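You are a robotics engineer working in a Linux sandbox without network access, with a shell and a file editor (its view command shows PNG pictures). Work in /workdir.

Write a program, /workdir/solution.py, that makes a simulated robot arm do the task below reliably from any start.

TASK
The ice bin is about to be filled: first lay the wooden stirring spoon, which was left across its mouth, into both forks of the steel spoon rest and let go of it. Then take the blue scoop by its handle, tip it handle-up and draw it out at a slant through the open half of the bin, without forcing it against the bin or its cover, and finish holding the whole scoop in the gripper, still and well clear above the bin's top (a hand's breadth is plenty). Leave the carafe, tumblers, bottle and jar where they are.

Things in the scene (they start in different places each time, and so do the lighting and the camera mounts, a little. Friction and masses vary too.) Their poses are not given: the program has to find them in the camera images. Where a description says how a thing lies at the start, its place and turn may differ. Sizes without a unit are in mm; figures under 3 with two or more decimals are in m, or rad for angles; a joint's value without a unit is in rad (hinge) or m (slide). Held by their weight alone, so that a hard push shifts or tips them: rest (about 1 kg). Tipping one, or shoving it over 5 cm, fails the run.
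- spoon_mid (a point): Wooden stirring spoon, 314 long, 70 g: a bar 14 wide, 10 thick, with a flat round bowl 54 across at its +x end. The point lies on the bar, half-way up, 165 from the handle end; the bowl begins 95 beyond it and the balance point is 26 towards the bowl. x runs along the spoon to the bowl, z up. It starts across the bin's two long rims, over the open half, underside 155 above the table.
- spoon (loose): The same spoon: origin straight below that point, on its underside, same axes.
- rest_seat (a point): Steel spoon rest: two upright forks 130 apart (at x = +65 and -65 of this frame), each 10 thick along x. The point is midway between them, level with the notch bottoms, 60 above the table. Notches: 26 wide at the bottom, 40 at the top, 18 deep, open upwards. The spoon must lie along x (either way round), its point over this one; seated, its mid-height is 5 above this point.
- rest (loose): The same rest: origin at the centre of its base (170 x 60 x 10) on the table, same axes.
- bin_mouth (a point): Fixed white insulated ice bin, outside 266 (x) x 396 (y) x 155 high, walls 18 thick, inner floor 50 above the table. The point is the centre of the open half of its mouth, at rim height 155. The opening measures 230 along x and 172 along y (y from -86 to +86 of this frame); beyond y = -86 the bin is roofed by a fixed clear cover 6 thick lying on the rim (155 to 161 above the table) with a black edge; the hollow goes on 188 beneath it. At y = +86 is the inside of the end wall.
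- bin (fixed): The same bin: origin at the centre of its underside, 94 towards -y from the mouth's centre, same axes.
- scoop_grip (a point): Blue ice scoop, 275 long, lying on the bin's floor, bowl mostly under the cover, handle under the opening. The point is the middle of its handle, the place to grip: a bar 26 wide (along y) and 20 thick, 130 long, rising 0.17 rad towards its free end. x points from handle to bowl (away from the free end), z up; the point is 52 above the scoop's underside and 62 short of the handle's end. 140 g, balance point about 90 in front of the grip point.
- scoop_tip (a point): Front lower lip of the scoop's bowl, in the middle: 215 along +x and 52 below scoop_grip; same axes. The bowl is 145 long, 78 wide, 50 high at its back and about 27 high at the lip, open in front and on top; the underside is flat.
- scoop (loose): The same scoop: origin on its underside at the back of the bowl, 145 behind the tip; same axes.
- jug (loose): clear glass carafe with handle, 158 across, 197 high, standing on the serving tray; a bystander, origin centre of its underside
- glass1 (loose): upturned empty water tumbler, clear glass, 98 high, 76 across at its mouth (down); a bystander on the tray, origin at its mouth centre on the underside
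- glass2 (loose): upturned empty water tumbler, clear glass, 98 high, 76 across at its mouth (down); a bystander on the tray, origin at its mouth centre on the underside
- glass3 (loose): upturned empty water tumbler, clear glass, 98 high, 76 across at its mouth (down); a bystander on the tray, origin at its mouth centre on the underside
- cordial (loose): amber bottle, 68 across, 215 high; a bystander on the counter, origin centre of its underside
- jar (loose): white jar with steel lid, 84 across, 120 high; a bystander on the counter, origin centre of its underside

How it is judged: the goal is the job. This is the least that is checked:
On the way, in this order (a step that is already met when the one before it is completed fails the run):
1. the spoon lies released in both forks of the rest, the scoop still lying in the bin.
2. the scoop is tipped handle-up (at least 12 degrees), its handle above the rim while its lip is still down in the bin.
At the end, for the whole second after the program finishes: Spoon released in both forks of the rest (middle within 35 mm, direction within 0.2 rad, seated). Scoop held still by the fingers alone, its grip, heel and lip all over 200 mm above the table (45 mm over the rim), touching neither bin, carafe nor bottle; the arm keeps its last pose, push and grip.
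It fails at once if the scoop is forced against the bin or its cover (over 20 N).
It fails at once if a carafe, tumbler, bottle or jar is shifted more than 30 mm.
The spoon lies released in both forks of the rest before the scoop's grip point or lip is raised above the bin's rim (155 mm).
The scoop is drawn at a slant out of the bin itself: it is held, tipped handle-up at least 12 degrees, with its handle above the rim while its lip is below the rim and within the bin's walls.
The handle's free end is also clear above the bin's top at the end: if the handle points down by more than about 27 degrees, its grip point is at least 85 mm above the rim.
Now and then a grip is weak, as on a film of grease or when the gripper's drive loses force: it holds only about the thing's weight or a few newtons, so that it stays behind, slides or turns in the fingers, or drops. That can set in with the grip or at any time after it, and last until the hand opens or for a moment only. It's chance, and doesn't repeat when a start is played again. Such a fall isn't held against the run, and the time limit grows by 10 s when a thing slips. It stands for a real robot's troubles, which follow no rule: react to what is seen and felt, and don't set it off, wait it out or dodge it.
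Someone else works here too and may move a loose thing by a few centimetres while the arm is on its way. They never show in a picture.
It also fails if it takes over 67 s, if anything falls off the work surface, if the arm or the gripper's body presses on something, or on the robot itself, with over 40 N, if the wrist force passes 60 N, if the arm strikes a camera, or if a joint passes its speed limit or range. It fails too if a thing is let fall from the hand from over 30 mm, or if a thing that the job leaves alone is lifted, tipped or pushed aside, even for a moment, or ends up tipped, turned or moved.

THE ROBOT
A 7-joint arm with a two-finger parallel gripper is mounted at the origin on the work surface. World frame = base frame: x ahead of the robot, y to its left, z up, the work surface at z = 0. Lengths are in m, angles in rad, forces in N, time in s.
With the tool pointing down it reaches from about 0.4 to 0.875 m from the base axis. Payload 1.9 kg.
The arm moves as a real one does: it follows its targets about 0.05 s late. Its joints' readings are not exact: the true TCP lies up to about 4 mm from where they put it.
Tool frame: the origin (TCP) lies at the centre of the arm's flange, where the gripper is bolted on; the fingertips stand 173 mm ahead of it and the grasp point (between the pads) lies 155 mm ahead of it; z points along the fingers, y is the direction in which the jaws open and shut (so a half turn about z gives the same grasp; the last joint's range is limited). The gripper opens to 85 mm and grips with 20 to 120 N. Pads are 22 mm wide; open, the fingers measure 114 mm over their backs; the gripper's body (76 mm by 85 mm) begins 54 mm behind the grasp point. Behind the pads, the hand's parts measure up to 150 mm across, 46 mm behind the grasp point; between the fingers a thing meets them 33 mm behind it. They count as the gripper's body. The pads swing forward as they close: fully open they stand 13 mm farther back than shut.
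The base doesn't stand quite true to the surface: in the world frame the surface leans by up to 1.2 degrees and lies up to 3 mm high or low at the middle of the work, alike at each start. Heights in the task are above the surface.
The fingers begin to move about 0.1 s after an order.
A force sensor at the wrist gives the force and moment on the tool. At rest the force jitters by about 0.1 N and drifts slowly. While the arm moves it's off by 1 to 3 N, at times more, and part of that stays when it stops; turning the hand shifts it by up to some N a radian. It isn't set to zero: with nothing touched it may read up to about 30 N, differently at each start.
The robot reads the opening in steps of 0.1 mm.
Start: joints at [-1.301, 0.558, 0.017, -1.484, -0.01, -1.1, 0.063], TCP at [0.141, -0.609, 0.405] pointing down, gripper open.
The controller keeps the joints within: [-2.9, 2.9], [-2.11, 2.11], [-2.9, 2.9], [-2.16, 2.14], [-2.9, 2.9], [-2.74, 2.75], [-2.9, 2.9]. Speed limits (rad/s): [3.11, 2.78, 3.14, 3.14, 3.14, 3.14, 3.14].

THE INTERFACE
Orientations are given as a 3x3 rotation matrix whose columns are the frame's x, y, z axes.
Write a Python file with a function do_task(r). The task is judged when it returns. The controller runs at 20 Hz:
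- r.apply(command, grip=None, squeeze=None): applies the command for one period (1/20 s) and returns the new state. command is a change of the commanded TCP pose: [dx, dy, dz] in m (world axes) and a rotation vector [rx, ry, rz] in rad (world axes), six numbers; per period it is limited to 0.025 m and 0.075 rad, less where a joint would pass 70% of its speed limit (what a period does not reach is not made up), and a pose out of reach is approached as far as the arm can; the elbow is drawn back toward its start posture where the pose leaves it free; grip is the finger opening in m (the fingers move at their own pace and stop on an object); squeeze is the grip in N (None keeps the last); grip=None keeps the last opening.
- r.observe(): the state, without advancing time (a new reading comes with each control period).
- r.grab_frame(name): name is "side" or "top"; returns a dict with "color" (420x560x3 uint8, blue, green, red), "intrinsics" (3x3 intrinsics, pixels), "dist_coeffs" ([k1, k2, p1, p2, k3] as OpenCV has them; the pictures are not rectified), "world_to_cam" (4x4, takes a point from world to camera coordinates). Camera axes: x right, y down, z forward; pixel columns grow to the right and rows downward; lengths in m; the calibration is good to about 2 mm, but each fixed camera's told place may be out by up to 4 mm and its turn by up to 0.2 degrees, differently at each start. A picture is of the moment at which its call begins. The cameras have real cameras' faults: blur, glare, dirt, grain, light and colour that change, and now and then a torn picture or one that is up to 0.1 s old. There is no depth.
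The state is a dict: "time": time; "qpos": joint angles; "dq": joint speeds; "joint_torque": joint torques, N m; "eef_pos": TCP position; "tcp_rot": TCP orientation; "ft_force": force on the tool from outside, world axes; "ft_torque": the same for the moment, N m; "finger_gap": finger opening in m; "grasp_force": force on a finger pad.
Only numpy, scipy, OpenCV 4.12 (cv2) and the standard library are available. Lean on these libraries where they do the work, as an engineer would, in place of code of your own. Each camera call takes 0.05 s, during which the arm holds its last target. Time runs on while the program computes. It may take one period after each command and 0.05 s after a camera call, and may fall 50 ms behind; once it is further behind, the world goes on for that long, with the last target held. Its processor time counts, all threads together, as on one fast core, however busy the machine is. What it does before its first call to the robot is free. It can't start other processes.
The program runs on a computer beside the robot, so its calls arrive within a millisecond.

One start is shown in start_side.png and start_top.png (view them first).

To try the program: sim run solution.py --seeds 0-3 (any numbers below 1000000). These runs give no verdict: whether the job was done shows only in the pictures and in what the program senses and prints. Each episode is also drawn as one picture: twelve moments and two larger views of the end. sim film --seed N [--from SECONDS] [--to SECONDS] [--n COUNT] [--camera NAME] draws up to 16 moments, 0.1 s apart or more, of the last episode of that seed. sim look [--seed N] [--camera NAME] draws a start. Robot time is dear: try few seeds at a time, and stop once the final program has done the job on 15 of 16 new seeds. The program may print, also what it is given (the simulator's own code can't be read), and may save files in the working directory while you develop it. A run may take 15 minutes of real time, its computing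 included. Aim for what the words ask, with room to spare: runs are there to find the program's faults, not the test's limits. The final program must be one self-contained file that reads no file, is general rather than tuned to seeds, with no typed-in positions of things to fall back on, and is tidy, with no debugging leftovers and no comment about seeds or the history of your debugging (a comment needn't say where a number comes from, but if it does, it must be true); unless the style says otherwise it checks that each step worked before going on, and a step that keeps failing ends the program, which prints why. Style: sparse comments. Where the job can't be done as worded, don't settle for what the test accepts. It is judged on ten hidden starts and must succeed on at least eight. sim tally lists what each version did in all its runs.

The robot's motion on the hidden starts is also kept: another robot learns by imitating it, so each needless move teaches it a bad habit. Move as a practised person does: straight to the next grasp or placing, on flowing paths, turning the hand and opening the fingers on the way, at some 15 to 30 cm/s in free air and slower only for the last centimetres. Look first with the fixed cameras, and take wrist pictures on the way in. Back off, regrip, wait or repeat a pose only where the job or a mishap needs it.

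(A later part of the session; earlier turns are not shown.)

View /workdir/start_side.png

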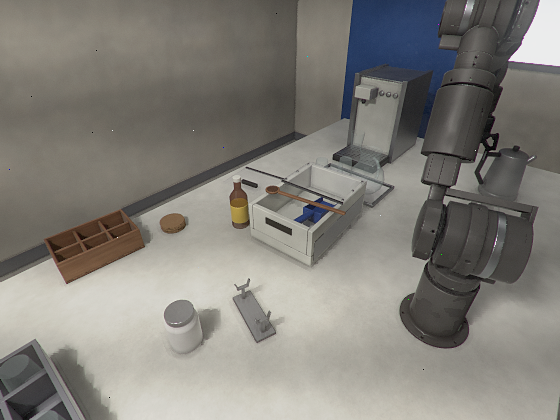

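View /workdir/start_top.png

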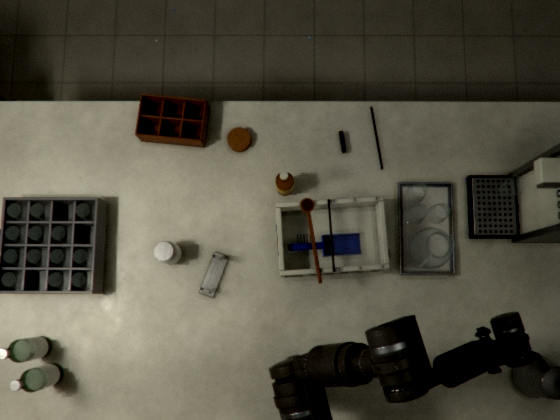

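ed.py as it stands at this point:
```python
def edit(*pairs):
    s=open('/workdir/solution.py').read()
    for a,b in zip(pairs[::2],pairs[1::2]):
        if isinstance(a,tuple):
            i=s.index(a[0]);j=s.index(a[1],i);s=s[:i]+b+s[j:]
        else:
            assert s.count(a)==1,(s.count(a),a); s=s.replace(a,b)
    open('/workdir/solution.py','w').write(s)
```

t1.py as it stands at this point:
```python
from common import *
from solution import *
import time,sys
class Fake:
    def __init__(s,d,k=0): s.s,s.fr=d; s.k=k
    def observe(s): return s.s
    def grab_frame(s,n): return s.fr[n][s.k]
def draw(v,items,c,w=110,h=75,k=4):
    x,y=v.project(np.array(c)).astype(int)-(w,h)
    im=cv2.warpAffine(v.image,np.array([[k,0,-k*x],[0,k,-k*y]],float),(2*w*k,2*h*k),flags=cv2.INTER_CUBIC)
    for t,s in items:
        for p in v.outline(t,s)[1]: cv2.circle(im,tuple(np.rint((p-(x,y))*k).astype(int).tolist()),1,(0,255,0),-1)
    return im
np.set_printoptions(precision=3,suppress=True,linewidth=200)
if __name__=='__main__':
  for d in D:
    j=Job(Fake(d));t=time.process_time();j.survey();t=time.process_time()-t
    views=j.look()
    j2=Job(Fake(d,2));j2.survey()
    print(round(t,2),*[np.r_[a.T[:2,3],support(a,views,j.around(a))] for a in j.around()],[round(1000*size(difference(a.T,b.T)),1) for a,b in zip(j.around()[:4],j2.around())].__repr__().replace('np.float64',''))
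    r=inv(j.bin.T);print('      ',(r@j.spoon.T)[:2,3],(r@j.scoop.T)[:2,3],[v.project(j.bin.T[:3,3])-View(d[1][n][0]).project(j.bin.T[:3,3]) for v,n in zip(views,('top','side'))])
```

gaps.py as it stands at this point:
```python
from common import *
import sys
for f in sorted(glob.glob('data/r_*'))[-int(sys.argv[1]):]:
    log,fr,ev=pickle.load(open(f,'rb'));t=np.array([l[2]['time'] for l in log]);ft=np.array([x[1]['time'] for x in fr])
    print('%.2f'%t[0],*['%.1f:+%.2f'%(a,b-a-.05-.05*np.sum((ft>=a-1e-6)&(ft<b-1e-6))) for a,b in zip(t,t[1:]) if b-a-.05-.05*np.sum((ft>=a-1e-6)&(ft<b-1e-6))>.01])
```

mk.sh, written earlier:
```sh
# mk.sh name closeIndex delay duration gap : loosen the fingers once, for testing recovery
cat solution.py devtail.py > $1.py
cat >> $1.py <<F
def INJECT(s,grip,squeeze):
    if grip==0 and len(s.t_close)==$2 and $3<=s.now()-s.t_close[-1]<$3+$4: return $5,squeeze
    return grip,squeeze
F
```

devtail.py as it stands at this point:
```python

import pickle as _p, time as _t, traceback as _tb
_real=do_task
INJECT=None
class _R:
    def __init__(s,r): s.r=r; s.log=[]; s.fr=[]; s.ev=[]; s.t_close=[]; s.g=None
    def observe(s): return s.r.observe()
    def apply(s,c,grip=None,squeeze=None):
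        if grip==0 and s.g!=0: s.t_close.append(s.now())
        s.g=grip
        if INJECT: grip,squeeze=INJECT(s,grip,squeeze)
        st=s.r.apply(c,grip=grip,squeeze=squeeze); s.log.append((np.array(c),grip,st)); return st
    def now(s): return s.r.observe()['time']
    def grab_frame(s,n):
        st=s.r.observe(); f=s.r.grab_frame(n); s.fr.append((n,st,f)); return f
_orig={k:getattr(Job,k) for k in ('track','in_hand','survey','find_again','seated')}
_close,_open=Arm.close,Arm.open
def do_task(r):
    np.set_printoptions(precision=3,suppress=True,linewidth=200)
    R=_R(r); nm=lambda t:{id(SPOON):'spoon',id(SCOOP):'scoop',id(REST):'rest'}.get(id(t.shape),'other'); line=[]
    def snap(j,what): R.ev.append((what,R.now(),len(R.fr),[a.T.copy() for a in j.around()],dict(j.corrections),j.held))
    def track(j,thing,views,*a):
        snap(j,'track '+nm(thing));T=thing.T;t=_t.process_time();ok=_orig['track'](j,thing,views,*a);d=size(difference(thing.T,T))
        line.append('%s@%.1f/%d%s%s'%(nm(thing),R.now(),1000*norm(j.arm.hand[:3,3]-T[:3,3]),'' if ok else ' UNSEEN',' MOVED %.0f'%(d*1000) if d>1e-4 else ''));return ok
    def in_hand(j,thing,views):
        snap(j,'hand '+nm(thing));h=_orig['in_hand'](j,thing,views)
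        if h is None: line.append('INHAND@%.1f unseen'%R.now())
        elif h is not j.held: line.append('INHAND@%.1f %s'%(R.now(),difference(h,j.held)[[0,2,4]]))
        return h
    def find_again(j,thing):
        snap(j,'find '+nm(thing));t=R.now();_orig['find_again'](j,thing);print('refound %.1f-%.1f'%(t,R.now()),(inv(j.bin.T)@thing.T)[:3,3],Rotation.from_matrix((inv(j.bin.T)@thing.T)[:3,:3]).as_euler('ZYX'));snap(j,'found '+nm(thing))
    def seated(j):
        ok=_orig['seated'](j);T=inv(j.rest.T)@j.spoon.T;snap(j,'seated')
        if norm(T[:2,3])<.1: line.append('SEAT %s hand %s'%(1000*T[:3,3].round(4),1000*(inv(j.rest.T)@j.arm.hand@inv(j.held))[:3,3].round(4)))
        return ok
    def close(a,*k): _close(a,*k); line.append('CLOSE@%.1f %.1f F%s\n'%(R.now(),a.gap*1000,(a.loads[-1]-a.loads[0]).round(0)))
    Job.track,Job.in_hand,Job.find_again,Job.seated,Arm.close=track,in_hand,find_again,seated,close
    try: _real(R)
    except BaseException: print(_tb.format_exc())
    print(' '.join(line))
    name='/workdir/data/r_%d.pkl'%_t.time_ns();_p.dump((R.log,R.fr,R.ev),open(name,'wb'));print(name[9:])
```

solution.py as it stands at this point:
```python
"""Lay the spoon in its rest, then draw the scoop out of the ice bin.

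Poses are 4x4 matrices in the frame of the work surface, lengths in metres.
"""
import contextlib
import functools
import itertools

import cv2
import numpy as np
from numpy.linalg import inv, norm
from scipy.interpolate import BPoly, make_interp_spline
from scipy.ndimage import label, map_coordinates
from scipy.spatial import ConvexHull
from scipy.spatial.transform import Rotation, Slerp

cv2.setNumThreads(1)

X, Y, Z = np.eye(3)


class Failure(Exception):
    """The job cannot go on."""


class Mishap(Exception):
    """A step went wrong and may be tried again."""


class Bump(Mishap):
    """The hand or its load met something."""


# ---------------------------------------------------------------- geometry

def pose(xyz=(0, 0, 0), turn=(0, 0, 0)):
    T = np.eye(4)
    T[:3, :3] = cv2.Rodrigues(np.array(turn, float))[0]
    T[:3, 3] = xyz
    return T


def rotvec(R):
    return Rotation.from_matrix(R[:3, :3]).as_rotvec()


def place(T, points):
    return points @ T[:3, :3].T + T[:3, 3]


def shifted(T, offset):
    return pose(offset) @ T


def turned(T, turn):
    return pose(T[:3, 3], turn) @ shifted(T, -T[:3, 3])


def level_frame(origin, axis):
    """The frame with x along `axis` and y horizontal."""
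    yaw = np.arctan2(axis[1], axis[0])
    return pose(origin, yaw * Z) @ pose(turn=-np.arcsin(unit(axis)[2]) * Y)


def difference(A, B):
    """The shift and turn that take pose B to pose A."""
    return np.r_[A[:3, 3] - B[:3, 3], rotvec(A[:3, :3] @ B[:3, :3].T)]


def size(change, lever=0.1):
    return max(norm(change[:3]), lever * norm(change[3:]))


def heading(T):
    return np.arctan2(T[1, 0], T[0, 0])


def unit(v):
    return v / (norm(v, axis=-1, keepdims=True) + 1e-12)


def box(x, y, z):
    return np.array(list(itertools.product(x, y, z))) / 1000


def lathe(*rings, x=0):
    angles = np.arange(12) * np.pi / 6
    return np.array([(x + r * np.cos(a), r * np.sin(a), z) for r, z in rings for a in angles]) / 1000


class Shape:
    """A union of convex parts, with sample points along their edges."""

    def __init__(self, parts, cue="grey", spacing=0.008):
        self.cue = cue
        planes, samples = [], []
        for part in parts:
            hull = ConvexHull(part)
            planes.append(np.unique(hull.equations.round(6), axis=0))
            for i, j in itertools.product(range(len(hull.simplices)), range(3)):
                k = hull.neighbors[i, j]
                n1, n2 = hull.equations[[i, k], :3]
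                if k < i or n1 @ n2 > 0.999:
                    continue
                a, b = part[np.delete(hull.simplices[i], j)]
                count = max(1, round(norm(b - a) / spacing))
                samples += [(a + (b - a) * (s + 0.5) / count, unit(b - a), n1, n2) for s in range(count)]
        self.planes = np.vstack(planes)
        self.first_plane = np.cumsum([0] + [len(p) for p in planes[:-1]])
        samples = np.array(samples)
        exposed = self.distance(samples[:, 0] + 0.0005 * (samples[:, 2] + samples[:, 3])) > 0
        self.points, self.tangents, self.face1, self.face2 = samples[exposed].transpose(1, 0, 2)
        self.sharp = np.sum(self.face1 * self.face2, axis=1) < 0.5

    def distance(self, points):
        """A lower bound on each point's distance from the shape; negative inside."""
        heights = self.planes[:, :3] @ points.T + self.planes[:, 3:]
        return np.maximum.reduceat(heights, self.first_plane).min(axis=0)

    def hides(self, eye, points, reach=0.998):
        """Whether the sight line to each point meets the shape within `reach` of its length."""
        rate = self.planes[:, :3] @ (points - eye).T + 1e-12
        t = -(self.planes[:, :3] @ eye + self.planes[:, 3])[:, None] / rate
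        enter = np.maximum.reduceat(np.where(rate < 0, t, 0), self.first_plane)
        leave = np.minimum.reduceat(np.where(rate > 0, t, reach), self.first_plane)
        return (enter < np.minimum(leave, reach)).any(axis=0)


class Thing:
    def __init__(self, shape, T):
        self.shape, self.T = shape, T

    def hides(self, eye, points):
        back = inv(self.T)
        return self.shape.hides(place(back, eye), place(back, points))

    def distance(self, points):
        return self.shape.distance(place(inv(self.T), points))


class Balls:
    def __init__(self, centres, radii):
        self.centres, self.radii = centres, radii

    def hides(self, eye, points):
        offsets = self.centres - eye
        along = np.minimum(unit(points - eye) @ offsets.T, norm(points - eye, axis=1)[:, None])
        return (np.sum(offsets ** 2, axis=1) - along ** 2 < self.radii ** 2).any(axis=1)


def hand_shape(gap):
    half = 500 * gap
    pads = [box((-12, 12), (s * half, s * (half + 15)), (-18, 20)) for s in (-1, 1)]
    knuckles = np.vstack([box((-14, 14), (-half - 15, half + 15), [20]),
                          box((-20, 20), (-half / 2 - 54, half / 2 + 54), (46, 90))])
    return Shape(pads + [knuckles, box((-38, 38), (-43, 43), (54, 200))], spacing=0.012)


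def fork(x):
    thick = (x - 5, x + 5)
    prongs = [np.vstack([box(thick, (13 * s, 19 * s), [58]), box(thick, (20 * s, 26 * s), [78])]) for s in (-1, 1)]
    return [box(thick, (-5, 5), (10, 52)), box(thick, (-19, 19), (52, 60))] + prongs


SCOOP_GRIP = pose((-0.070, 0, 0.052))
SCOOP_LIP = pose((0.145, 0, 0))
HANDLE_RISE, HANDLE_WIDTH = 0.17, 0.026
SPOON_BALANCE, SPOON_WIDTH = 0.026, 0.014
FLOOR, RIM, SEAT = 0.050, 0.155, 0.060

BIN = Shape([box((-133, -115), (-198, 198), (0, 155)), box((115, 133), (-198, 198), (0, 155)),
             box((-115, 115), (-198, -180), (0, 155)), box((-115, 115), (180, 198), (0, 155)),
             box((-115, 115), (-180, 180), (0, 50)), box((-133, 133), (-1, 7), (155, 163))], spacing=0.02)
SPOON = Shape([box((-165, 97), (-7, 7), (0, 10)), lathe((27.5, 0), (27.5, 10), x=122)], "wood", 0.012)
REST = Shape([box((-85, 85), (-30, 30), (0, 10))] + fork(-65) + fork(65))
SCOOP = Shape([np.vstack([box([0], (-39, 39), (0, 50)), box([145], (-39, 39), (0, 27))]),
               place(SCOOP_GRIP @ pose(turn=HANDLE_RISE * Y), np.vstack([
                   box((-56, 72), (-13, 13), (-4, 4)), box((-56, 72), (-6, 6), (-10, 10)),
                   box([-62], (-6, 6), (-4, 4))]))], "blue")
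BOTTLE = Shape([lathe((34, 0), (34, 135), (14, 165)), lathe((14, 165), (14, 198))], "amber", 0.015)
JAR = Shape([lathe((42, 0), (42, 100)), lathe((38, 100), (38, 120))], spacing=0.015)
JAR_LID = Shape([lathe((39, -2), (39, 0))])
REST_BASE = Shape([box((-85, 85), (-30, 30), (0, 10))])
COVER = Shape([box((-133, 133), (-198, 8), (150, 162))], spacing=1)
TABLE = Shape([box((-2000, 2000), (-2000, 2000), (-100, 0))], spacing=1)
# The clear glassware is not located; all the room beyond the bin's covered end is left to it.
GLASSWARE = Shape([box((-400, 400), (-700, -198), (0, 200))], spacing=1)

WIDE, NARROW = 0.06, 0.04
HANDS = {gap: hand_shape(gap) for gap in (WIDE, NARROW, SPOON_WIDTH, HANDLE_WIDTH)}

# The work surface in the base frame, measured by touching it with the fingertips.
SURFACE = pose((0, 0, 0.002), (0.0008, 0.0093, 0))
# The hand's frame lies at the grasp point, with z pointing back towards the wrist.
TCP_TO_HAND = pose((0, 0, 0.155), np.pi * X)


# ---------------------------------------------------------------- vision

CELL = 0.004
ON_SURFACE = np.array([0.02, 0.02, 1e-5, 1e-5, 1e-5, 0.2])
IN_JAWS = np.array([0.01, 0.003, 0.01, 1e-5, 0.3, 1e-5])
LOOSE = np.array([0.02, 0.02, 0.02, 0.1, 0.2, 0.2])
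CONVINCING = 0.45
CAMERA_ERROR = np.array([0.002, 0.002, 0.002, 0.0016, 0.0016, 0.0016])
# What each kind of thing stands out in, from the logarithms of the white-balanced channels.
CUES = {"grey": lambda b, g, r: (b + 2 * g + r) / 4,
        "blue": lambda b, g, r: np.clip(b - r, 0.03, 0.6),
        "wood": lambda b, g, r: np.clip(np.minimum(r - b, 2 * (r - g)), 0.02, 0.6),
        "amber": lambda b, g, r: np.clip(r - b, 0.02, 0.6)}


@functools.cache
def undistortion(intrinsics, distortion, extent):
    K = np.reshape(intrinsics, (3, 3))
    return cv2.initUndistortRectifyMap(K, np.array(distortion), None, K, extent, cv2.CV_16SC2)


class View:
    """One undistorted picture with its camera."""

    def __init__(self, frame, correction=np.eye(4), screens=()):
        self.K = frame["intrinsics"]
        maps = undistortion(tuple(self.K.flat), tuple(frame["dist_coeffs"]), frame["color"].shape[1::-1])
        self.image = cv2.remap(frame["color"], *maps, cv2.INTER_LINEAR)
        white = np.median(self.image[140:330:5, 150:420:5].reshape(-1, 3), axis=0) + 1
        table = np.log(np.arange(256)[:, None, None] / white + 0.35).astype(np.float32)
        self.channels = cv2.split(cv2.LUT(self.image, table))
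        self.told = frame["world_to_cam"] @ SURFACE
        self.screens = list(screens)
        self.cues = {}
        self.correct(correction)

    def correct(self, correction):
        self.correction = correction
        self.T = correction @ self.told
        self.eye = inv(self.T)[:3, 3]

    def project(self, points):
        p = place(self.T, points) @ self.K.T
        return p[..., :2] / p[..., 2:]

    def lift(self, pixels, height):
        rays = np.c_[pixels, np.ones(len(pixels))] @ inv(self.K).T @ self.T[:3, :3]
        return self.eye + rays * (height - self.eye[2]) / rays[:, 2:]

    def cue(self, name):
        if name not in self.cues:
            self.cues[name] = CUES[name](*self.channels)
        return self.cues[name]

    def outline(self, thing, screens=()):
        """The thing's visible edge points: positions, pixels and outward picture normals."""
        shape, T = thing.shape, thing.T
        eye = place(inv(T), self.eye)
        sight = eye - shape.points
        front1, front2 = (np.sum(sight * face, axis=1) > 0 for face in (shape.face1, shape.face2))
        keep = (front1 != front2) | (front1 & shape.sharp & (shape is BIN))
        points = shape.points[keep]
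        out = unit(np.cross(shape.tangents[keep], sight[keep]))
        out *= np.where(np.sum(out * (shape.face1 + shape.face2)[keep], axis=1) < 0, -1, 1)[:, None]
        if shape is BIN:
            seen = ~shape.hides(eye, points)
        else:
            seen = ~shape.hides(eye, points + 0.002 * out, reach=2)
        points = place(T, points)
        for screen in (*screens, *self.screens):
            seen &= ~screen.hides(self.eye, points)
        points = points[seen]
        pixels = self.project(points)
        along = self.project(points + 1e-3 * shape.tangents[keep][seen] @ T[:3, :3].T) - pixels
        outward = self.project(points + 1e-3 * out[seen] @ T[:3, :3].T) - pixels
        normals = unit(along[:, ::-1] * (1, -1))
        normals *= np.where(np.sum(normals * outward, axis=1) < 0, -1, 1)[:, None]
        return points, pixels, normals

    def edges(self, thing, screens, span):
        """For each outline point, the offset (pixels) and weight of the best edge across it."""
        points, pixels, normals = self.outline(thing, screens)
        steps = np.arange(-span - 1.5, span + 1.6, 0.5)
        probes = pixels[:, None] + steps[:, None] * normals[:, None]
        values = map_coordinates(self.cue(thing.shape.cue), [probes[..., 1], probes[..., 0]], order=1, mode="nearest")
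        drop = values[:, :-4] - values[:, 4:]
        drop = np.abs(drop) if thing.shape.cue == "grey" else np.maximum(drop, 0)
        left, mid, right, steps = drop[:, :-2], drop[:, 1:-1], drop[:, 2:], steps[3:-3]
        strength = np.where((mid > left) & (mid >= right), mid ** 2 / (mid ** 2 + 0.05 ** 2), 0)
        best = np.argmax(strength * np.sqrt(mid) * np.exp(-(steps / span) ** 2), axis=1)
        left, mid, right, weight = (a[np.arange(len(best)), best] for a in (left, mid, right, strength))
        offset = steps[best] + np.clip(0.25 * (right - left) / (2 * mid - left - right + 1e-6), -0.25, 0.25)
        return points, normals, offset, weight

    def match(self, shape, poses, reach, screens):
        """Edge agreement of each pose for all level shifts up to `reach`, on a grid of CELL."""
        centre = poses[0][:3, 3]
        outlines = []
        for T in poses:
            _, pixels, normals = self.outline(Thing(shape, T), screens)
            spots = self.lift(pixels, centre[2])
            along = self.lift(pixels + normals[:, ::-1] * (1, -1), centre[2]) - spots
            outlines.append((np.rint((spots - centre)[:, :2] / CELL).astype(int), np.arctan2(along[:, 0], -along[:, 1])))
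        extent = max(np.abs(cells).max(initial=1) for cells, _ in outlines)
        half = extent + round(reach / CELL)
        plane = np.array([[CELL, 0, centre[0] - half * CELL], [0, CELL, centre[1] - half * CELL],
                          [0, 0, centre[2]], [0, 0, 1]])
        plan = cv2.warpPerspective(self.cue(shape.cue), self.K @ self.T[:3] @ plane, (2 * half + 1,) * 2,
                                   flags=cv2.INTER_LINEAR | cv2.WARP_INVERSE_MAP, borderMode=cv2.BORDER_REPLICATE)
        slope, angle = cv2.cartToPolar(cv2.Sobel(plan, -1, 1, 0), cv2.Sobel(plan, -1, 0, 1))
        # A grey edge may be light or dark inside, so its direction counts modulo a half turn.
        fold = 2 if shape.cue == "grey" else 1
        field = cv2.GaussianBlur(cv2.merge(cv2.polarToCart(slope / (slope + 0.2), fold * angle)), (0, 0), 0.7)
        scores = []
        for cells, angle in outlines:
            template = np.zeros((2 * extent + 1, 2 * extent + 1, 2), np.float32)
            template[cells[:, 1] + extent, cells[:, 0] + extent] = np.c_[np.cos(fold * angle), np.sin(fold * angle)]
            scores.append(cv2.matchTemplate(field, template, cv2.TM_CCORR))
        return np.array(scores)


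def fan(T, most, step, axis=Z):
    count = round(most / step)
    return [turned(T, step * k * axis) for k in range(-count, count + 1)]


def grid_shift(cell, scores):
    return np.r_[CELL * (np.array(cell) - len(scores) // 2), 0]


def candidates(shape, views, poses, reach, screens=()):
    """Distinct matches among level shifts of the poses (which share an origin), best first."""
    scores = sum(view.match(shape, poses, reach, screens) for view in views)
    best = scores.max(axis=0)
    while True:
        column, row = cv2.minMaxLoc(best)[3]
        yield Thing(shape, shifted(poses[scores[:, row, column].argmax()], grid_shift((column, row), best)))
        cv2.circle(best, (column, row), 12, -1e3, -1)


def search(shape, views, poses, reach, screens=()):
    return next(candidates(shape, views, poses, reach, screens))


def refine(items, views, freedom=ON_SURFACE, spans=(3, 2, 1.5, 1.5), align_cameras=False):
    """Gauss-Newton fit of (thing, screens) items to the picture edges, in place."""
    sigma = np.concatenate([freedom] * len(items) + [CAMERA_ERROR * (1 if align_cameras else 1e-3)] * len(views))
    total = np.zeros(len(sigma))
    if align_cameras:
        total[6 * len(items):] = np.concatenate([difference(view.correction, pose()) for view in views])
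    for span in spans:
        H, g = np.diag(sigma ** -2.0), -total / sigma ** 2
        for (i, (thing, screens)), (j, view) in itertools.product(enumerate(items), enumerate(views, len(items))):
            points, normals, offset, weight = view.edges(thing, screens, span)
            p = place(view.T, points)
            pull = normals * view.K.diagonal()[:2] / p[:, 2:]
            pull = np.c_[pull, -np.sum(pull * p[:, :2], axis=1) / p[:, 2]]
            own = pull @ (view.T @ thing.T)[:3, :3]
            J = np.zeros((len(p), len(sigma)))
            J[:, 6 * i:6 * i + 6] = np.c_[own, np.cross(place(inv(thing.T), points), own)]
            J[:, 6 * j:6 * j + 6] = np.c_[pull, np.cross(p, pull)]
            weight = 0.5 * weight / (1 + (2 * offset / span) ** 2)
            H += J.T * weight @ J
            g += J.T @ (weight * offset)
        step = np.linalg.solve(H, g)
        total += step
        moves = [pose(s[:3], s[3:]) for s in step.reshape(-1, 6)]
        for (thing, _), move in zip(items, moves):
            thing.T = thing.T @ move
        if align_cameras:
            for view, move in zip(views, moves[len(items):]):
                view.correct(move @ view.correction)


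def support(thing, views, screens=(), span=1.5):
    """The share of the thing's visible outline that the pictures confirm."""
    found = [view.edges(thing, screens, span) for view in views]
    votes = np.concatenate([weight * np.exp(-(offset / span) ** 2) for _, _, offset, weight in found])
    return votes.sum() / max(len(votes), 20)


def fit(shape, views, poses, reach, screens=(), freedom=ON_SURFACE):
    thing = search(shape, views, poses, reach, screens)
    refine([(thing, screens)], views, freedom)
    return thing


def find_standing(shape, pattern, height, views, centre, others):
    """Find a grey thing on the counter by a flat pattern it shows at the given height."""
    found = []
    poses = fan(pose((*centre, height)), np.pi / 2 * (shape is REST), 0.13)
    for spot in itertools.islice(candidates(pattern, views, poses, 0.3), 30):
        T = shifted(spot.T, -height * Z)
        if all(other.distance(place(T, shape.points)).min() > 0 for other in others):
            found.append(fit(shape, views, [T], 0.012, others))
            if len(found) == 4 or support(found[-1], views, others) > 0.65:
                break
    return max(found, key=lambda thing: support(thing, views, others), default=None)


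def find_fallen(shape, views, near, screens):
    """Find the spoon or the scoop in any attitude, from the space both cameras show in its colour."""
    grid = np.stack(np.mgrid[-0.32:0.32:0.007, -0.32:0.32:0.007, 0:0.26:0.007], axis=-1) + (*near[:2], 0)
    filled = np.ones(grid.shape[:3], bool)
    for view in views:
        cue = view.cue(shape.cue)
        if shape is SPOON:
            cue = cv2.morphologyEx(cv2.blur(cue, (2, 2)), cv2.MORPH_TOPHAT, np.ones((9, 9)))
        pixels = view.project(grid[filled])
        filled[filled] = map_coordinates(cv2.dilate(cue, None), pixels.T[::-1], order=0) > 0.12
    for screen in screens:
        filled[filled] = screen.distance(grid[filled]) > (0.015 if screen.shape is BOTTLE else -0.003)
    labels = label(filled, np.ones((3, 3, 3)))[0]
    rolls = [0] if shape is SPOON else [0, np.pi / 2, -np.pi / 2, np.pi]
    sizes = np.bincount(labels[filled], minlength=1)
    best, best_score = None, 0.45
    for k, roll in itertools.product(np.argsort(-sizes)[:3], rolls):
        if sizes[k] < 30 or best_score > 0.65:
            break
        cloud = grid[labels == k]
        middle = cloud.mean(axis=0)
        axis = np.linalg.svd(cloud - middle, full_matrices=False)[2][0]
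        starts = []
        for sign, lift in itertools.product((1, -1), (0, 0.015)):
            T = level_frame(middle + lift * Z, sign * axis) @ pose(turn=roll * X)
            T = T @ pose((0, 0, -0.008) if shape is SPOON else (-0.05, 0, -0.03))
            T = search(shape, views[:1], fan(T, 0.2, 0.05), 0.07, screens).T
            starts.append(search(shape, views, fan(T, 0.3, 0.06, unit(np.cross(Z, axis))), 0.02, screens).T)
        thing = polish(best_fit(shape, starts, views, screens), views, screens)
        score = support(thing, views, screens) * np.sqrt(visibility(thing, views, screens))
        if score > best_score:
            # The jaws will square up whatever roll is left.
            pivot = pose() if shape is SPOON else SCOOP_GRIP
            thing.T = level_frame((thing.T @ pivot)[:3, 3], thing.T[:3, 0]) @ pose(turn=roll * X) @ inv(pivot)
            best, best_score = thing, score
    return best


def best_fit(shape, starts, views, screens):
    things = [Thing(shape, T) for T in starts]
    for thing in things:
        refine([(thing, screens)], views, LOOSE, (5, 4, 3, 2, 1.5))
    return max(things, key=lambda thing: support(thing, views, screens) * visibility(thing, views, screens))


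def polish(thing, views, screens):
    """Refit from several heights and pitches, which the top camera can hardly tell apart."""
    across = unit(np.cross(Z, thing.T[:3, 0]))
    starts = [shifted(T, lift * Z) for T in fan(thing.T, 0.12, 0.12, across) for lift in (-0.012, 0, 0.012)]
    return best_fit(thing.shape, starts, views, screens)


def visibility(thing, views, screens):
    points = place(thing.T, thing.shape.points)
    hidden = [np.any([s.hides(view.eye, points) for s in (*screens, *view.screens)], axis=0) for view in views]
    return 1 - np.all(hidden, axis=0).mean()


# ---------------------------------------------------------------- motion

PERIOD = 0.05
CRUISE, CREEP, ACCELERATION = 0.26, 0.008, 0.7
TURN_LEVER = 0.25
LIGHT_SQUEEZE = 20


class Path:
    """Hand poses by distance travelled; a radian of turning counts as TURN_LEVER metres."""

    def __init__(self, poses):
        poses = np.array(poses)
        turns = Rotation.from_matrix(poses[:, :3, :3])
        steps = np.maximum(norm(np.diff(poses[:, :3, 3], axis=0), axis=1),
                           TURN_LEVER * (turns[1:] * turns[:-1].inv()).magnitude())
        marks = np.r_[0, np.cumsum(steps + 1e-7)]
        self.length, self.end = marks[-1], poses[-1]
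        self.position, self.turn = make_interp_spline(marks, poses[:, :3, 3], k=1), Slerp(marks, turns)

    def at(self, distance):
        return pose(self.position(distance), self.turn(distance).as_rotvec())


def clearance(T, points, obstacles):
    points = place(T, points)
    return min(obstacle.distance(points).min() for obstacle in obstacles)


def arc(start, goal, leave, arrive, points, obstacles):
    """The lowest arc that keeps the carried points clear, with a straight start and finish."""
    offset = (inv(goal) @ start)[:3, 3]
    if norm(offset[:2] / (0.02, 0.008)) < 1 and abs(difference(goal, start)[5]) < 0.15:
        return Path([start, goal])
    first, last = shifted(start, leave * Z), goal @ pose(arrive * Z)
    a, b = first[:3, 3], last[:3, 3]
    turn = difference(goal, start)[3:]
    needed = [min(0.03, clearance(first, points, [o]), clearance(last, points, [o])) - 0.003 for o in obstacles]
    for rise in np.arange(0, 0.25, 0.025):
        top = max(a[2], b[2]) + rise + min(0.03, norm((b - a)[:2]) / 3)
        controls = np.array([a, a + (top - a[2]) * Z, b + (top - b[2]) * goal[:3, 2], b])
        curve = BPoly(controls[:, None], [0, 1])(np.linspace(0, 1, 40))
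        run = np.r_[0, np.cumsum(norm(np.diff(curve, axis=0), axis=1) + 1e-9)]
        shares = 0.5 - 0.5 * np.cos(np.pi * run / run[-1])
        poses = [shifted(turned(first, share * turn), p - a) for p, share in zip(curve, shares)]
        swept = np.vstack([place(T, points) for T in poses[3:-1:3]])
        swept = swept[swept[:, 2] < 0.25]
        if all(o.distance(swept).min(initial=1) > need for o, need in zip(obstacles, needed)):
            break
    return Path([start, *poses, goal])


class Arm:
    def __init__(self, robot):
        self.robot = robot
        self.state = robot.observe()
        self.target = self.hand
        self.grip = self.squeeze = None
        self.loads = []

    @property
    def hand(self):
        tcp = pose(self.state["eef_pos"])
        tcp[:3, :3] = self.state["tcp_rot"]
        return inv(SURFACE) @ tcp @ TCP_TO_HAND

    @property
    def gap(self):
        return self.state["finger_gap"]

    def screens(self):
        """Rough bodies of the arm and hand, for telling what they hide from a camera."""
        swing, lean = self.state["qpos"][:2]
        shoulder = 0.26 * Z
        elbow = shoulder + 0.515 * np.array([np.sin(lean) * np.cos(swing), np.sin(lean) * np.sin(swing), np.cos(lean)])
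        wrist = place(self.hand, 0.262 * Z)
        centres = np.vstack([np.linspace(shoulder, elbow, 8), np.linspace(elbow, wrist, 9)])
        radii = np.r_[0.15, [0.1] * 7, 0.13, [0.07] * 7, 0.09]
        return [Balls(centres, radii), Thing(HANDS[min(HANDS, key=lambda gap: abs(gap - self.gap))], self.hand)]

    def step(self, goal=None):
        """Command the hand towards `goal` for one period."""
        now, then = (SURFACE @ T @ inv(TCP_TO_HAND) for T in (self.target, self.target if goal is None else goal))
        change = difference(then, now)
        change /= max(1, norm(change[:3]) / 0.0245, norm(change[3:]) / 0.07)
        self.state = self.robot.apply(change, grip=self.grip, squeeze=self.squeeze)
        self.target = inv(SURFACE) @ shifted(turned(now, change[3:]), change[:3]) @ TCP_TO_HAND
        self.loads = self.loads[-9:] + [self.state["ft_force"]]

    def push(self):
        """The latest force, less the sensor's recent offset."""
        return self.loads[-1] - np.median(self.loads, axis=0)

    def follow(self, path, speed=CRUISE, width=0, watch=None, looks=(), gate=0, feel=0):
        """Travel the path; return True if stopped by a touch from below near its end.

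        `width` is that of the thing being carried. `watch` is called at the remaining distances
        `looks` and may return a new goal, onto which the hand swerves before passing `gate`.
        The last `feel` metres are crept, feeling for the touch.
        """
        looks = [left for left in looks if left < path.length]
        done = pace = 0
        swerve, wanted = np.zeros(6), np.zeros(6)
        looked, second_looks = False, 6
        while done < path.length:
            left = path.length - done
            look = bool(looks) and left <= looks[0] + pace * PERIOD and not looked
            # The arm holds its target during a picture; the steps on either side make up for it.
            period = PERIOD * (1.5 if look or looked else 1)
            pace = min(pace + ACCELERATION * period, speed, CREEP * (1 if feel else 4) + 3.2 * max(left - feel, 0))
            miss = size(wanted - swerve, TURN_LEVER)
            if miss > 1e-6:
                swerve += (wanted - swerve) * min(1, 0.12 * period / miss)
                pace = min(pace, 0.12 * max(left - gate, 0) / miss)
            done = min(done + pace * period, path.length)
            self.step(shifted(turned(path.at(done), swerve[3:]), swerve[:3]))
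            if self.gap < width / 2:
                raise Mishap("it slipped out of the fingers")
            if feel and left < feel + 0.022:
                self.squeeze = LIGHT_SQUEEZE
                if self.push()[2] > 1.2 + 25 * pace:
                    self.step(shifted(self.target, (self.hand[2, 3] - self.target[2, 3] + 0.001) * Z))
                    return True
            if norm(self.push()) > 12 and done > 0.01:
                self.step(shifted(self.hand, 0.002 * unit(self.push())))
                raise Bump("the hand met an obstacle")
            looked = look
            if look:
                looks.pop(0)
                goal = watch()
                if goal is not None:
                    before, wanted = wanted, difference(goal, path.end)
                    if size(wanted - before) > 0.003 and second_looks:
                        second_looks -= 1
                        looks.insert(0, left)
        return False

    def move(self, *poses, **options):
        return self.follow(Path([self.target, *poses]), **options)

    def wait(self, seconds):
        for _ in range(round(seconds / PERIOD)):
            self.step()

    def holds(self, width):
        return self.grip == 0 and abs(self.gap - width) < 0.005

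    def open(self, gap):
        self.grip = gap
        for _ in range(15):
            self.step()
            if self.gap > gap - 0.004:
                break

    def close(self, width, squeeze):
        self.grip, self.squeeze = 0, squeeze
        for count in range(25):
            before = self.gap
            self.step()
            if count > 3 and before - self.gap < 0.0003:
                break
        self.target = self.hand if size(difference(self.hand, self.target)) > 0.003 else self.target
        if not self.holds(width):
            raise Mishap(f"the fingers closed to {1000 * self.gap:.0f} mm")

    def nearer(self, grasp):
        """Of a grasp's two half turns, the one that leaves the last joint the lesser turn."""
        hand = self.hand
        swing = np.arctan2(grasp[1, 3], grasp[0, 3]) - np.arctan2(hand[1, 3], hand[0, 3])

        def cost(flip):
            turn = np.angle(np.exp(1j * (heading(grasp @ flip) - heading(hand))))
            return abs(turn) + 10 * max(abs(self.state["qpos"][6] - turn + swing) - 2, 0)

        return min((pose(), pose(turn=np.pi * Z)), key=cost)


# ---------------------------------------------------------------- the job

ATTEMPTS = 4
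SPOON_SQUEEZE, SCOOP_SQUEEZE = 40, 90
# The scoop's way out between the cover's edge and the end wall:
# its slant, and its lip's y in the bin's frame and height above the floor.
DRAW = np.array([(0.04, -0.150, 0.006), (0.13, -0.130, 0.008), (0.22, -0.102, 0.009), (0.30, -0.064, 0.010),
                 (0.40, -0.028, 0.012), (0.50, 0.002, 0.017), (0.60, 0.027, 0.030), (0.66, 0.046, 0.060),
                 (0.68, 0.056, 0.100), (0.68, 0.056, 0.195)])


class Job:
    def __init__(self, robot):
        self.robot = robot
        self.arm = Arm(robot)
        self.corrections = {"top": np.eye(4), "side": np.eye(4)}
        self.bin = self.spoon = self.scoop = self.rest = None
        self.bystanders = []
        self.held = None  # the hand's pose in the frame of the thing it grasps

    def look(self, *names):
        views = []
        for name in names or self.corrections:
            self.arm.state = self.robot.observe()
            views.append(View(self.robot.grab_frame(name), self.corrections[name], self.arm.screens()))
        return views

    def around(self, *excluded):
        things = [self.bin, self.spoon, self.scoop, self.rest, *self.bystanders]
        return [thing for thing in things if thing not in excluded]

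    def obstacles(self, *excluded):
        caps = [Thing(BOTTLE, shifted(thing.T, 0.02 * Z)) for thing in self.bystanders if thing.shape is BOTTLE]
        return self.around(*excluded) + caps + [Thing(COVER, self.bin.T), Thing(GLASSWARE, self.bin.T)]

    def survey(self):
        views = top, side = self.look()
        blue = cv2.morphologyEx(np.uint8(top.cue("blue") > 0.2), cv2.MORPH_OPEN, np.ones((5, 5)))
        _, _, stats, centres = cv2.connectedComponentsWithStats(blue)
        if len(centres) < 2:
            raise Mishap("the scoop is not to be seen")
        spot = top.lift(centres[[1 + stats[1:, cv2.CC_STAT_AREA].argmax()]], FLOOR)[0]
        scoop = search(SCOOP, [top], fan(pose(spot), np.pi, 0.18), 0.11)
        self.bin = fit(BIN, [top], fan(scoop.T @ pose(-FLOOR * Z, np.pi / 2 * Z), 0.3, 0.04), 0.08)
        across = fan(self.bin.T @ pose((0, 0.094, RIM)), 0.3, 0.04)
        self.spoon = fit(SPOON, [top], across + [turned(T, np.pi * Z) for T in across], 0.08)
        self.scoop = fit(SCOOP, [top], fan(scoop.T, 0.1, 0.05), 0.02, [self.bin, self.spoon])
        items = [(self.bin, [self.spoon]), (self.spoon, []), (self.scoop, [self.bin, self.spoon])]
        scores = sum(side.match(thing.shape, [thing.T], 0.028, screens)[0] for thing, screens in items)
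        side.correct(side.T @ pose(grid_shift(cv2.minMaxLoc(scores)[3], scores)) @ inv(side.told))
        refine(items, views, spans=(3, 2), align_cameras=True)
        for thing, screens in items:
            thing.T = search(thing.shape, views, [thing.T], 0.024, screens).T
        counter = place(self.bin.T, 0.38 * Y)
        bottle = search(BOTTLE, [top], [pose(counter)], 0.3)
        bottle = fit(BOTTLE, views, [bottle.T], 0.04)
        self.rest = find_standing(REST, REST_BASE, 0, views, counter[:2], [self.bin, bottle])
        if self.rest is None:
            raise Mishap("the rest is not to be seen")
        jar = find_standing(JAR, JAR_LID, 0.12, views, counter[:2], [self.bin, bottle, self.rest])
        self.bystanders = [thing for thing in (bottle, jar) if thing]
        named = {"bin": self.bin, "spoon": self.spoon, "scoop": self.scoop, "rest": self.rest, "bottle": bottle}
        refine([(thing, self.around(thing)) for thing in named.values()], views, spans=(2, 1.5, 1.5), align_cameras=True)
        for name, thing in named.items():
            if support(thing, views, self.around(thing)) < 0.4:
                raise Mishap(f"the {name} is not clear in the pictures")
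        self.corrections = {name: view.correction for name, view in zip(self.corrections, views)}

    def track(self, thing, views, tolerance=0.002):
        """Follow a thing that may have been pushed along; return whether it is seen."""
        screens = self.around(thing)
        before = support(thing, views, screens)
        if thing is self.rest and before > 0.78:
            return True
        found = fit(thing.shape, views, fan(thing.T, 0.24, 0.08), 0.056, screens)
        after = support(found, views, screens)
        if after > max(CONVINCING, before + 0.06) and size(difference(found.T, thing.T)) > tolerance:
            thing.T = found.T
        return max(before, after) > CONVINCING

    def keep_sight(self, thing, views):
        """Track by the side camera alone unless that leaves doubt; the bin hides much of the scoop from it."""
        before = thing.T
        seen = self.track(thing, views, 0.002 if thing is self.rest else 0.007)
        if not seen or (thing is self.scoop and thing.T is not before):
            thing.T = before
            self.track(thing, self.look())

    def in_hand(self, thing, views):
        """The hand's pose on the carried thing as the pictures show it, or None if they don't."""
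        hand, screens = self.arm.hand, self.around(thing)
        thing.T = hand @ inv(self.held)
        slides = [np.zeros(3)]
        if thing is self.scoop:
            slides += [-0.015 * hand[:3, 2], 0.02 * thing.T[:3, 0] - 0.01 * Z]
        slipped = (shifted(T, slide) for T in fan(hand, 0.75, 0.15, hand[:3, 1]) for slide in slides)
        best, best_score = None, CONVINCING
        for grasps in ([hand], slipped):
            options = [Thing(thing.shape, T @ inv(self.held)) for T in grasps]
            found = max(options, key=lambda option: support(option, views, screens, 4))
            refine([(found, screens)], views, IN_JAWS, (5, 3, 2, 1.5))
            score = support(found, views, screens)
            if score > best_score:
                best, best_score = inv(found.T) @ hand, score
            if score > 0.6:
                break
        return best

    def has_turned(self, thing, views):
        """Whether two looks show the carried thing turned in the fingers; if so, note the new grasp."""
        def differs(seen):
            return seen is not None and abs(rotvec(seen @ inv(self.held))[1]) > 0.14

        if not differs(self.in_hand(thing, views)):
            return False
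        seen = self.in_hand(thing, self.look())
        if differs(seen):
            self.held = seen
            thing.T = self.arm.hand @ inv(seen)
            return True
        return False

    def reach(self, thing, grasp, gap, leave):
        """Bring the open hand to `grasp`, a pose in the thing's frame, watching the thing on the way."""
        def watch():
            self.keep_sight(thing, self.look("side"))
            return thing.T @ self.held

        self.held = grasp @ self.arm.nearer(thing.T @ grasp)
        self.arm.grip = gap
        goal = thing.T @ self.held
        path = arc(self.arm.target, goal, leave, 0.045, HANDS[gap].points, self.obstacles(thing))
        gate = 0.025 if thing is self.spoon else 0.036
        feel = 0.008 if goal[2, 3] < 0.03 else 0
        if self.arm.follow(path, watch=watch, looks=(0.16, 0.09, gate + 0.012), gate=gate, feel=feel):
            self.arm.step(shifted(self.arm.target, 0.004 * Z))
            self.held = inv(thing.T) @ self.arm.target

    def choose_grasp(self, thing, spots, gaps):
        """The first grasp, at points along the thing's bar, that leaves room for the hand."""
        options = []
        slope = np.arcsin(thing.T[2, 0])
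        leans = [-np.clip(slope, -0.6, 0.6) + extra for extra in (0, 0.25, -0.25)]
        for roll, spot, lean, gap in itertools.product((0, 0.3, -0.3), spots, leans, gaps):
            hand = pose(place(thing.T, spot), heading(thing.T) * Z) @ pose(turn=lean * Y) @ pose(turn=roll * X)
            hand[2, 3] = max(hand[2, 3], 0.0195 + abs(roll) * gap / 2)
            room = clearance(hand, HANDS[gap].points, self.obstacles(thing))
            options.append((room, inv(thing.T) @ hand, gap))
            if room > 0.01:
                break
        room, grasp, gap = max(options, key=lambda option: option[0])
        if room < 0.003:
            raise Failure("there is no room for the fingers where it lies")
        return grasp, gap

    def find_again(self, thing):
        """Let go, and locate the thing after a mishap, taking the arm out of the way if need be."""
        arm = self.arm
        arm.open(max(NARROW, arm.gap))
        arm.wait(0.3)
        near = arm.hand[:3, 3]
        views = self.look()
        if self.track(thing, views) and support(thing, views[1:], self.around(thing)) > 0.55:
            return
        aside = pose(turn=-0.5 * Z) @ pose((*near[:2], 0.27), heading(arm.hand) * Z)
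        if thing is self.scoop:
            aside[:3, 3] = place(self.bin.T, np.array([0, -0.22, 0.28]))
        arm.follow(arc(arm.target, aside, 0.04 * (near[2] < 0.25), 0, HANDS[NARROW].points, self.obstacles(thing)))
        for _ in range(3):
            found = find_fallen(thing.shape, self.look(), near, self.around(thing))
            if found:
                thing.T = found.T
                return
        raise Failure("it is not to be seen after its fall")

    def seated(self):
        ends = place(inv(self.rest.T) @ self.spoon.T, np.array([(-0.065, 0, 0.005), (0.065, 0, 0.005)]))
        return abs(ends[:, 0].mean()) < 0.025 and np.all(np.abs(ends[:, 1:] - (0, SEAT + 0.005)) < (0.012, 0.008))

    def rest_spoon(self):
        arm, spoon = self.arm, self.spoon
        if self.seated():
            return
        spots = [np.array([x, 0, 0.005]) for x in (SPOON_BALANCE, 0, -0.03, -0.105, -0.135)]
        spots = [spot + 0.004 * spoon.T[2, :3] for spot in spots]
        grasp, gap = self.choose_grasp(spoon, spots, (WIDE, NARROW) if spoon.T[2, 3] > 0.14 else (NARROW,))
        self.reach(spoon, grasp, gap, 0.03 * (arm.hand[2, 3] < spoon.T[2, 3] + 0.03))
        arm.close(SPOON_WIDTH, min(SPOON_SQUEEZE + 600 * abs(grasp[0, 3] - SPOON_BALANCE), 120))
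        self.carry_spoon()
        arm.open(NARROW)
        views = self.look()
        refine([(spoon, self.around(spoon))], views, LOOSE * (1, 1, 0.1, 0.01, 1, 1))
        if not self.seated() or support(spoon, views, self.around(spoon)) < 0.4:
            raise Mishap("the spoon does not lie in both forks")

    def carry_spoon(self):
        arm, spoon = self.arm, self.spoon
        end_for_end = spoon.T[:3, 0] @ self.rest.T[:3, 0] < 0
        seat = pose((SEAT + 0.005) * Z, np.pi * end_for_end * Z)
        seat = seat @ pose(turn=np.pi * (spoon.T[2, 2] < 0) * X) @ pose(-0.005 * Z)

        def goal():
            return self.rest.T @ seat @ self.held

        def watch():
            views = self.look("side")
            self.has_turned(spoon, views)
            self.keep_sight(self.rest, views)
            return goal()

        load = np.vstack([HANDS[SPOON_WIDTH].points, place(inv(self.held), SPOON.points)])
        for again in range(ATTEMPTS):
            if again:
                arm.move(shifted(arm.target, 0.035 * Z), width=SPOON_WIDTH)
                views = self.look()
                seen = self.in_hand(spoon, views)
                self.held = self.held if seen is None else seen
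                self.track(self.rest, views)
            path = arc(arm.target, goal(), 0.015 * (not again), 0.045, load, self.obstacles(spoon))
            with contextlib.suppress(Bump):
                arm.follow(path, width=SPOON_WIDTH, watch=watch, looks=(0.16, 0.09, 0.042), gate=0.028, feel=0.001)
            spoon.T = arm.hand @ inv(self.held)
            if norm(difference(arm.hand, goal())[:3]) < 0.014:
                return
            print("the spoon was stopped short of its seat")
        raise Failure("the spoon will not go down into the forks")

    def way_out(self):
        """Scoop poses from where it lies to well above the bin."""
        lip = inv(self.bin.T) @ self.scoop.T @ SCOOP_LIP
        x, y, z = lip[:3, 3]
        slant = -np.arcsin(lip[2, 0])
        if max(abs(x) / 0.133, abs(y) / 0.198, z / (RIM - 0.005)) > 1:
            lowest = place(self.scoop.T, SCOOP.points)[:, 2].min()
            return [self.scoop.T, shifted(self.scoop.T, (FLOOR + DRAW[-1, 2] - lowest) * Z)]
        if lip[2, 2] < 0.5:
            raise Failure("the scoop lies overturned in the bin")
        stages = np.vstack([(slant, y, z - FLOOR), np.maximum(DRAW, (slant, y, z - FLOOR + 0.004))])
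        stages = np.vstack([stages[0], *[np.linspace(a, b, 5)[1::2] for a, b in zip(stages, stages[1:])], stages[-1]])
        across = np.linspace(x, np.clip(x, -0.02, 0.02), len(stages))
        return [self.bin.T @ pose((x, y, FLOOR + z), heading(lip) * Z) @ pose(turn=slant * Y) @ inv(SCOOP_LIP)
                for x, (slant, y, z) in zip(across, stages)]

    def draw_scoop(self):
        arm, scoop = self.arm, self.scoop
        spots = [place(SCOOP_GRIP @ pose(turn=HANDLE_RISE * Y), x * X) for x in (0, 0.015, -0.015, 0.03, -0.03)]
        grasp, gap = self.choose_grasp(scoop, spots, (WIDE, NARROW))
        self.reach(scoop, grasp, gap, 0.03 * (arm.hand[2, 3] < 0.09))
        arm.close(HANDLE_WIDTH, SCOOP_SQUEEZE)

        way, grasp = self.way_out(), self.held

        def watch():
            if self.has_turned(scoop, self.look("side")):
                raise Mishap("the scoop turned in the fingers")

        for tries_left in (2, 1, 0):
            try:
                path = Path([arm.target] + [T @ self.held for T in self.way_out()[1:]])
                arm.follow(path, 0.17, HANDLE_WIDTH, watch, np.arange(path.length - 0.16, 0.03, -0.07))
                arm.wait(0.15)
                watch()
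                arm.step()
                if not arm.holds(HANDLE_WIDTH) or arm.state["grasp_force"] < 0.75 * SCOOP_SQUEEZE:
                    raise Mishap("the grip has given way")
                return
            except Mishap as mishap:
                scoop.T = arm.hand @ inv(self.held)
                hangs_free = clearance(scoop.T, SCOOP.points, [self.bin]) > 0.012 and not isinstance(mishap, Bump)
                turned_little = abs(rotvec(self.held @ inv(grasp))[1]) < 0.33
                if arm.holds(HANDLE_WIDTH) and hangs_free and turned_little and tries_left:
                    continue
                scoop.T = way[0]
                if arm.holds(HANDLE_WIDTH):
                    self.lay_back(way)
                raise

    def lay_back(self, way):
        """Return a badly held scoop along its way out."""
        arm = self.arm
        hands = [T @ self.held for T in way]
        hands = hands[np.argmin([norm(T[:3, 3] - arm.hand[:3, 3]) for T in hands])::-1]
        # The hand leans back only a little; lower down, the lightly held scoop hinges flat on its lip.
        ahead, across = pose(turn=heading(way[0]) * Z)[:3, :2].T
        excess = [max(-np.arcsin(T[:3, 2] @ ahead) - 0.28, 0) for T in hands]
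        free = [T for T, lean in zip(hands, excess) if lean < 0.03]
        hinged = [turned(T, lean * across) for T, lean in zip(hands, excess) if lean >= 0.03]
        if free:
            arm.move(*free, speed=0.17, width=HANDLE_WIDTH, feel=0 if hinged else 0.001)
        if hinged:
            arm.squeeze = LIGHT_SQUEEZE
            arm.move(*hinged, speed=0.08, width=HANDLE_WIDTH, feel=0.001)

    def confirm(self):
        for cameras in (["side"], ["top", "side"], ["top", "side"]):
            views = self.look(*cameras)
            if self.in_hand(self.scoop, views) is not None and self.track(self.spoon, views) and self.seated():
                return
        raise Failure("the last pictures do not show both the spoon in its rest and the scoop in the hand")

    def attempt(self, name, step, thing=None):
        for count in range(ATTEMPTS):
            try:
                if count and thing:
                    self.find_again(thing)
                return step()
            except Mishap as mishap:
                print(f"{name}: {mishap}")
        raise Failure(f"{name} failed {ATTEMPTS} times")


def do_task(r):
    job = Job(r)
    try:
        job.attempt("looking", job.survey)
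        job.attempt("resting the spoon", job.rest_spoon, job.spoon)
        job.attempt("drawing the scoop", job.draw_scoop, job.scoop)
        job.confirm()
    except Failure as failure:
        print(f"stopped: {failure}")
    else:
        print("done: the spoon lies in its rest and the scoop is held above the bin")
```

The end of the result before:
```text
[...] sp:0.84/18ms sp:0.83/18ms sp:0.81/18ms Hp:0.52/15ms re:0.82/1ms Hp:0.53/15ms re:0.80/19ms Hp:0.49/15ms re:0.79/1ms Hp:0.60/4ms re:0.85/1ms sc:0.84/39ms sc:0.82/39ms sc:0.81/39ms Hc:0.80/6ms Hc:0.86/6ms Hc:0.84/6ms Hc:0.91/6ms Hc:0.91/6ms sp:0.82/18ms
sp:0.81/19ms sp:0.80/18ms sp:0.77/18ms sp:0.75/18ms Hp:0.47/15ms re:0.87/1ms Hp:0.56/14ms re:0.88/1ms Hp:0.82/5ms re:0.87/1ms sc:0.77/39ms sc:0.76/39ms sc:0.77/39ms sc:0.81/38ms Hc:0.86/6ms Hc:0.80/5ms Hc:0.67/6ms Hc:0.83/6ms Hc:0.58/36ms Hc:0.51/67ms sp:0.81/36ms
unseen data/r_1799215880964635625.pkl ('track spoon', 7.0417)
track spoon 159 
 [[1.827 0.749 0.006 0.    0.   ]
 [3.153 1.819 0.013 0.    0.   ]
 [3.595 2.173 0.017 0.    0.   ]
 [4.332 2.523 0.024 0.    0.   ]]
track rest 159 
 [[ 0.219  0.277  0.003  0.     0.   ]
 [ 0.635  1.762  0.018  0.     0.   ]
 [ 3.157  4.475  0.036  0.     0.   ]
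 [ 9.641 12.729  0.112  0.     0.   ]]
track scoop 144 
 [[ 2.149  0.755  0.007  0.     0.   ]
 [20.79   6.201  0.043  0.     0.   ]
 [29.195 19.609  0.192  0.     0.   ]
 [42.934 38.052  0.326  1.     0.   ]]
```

```bash
cd /workdir; python3 - <<'E'
from ed import edit
edit(("        if thing is self.rest and before > 0.78","        after = support(found"),'''        found = Thing(thing.shape, thing.T)
        if thing is not self.rest or before < 0.72:
            found = search(thing.shape, views, fan(thing.T, 0.24, 0.08), 0.056, screens)
        refine([(found, screens)], views)
''')
E
OMP_NUM_THREADS=1 python3 t1.py | grep -v array | cut -c1-200 | awk '{print $1,$(NF-3),$(NF-2),$(NF-1),$NF}' | tr '\n' ';'
sed -i "s/elif h is not j.held:/elif abs(difference(h,j.held)[4])>.07:/; s/if h is None: line/if h is None and thing is j.spoon: pass\n        elif h is None: line/; s/if norm(T\[:2,3\])<.1:/if norm(T[:2,3])<.1 and j.arm.hand[2,3]<.3:/" devtail.py
sh mk.sh inj1 1 1.0 0.3 0.03; sh mk.sh inj2 1 1.9 0.3 0.03; sh mk.sh inj3 2 1.6 0.4 0.04
sim run inj1.py --seeds 19-20; sim run inj2.py --seeds 21; sim run inj3.py --seeds 22; python3 gaps.py 4
```

```text
0.42 [(0.8), (0.2), (0.2), (0.4)];0.41 [(0.1), (0.2), (0.1), (0.1)];0.41 [(0.5), (0.7), (0.5), (2.4)];0.41 [(0.0), (0.2), (0.4), (0.1)];0.41 [(0.9), (0.8), (0.8), (0.5)];0.43 [(0.2), (0.5), (0.7), (0.5)];0.43 [(0.2), (0.2), (0.1), (0.2)];0.41 [(0.4), (0.4), (0.7), (0.2)];0.44 [(0.3), (0.3), (0.3), (0.1)];0.44 [(0.6), (0.6), (0.3), (0.2)];0.44 [(1.0), (0.8), (0.9), (1.8)];0.44 [(0.1), (0.4), (0.5), (0.3)];0.44 [(0.4), (0.3), (0.2), (0.5)];0.44 [(0.9), (1.1), (0.7), (0.6)];0.45 [(0.2), (0.7), (0.4), (0.0)];0.42 [(0.2), (0.3), (0.1), (0.0)];seed 19: ran (19.13 s, 0.53 s of it while the program computed)
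  peaks (forces smoothed over 0.04 s; joint_speed as a share of its limit): {'wrist_N': 16.89, 'joint_speed': 0.51}
  printed:
    resting the spoon: it slipped out of the fingers
    refound 6.0-6.8 [-0.011  0.158  0.155] [-0.003 -0.     0.   ]
    done: the spoon lies in its rest and the scoop is held above the bin
    spoon@3.4/146 spoon@3.7/90 spoon@3.9/61 CLOSE@4.8 13.0 F[-1.  0. -1.]
     spoon@6.8/184 MOVED 45 spoon@7.4/146 spoon@7.6/138 spoon@7.9/134 CLOSE@8.8 11.2 F[ 3.  2. 18.]
     rest@10.4/254 rest@10.7/194 rest@10.9/167 SEAT [ 1.   1.8 61.4] hand [-0.5 -0.4 60.8] scoop@13.6/212 scoop@13.9/168 MOVED 7 scoop@14.0/146 scoop@14.2/138 CLOSE@15.0 24.7 F[3. 2. 6.]
     spoon@17.8/381
    data/r_1799217374159558900.pkl
seed 20: ran (10.87 s, 1.42 s of it while the program computed)
  peaks (forces smoothed over 0.04 s; joint_speed as a share of its limit): {'wrist_N': 4.56, 'joint_speed': 0.27}; upsets: ['rest was moved 26 mm at 5.2 s']
  printed:
    resting the spoon: it slipped out of the fingers
    stopped: it is not to be seen after its fall
    spoon@3.2/143 spoon@3.5/88 spoon@3.7/61 CLOSE@4.6 13.1 F[0. 1. 0.]
     rest@5.6/217 MOVED 26 spoon@6.5/62 UNSEEN
    data/r_1799217366669472163.pkl
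seed 19 drawn, picture: /workdir/pics/film_39_19.png
seed 20 drawn, picture: /workdir/pics/film_39_20.png
2 run
seed 21: ran (18.42 s, 0.47 s of it while the program computed)
  peaks (forces smoothed over 0.04 s; joint_speed as a share of its limit): {'wrist_N': 30.21, 'joint_speed': 0.51}
  printed:
    resting the spoon: the spoon does not lie in both forks
    refound 7.2-7.6 [-0.067  0.323  0.066] [ 0.341  0.034 -0.003]
    resting the spoon: the spoon does not lie in both forks
    refound 8.8-9.3 [-0.064  0.328  0.065] [ 0.35   0.028 -0.001]
    done: the spoon lies in its rest and the scoop is held above the bin
    spoon@3.4/144 spoon@3.7/88 spoon@3.9/61 CLOSE@4.8 13.0 F[-0. -0. -0.]
     rest@5.7/218 rest@6.0/167 rest@6.2/124 SEAT [ 1.1  7.6 65.9] hand [-2.9 -1.1 66.1] spoon@7.6/29 SEAT [ 1.1  7.6 65.9] hand [ 0.3 -0.1 69.1] CLOSE@8.2 12.9 F[ 0.  0. -2.]
     SEAT [ 5.6 11.6 64.8] hand [ 1.9  4.3 66.9] spoon@9.3/24 SEAT [ 5.6 11.6 64.8] hand [ 0.4  4.  67. ] CLOSE@9.9 12.8 F[ 1.  0. -0.]
     rest@10.1/82 MOVED 4 rest@10.2/99 rest@10.4/123 MOVED 5 rest@10.5/105 SEAT [ 0.7  9.3 65.2] hand [-0.1 -0.6 65.9] scoop@12.7/233 MOVED 8 scoop@12.8/219 scoop@13.1/174 MOVED 8 scoop@13.2/150 scoop@13.4/140 MOVED 8 scoop@13.5/119 CLOSE@14.3 24.7 F[0. 1. 6.]
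     spoon@17.1/392
    data/r_1799217399772598410.pkl
seed 21 drawn, picture: /workdir/pics/film_40_21.png
1 run
seed 22: ran (22.06 s, 0.76 s of it while the program computed)
  peaks (forces smoothed over 0.04 s; joint_speed as a share of its limit): {'wrist_N': 7.14, 'joint_speed': 0.57}
  printed:
    drawing the scoop: it slipped out of the fingers
    refound 12.5-16.0 [0.002 0.123 0.094] [-1.44   0.324  0.   ]
    done: the spoon lies in its rest and the scoop is held above the bin
    spoon@3.1/140 spoon@3.4/86 spoon@3.6/60 CLOSE@4.5 13.0 F[-0.  0. -1.]
     rest@5.9/206 rest@6.1/165 rest@6.3/126 SEAT [-0.  -2.4 60.6] hand [-1.9 -0.8 60.1] scoop@9.3/233 scoop@9.6/180 scoop@9.7/145 CLOSE@10.7 24.6 F[ 0. -0.  8.]
     INHAND@12.2 unseen scoop@13.3/346 UNSEEN scoop@17.3/191 scoop@17.6/147 scoop@17.7/118 CLOSE@18.6 24.6 F[ 4. -2.  6.]
     spoon@20.8/432
    data/r_1799217423086740626.pkl
seed 22 drawn, picture: /workdir/pics/film_41_22.png
1 run
0.56
0.56 6.7:+0.07
0.57
0.57 15.6:+0.34
```

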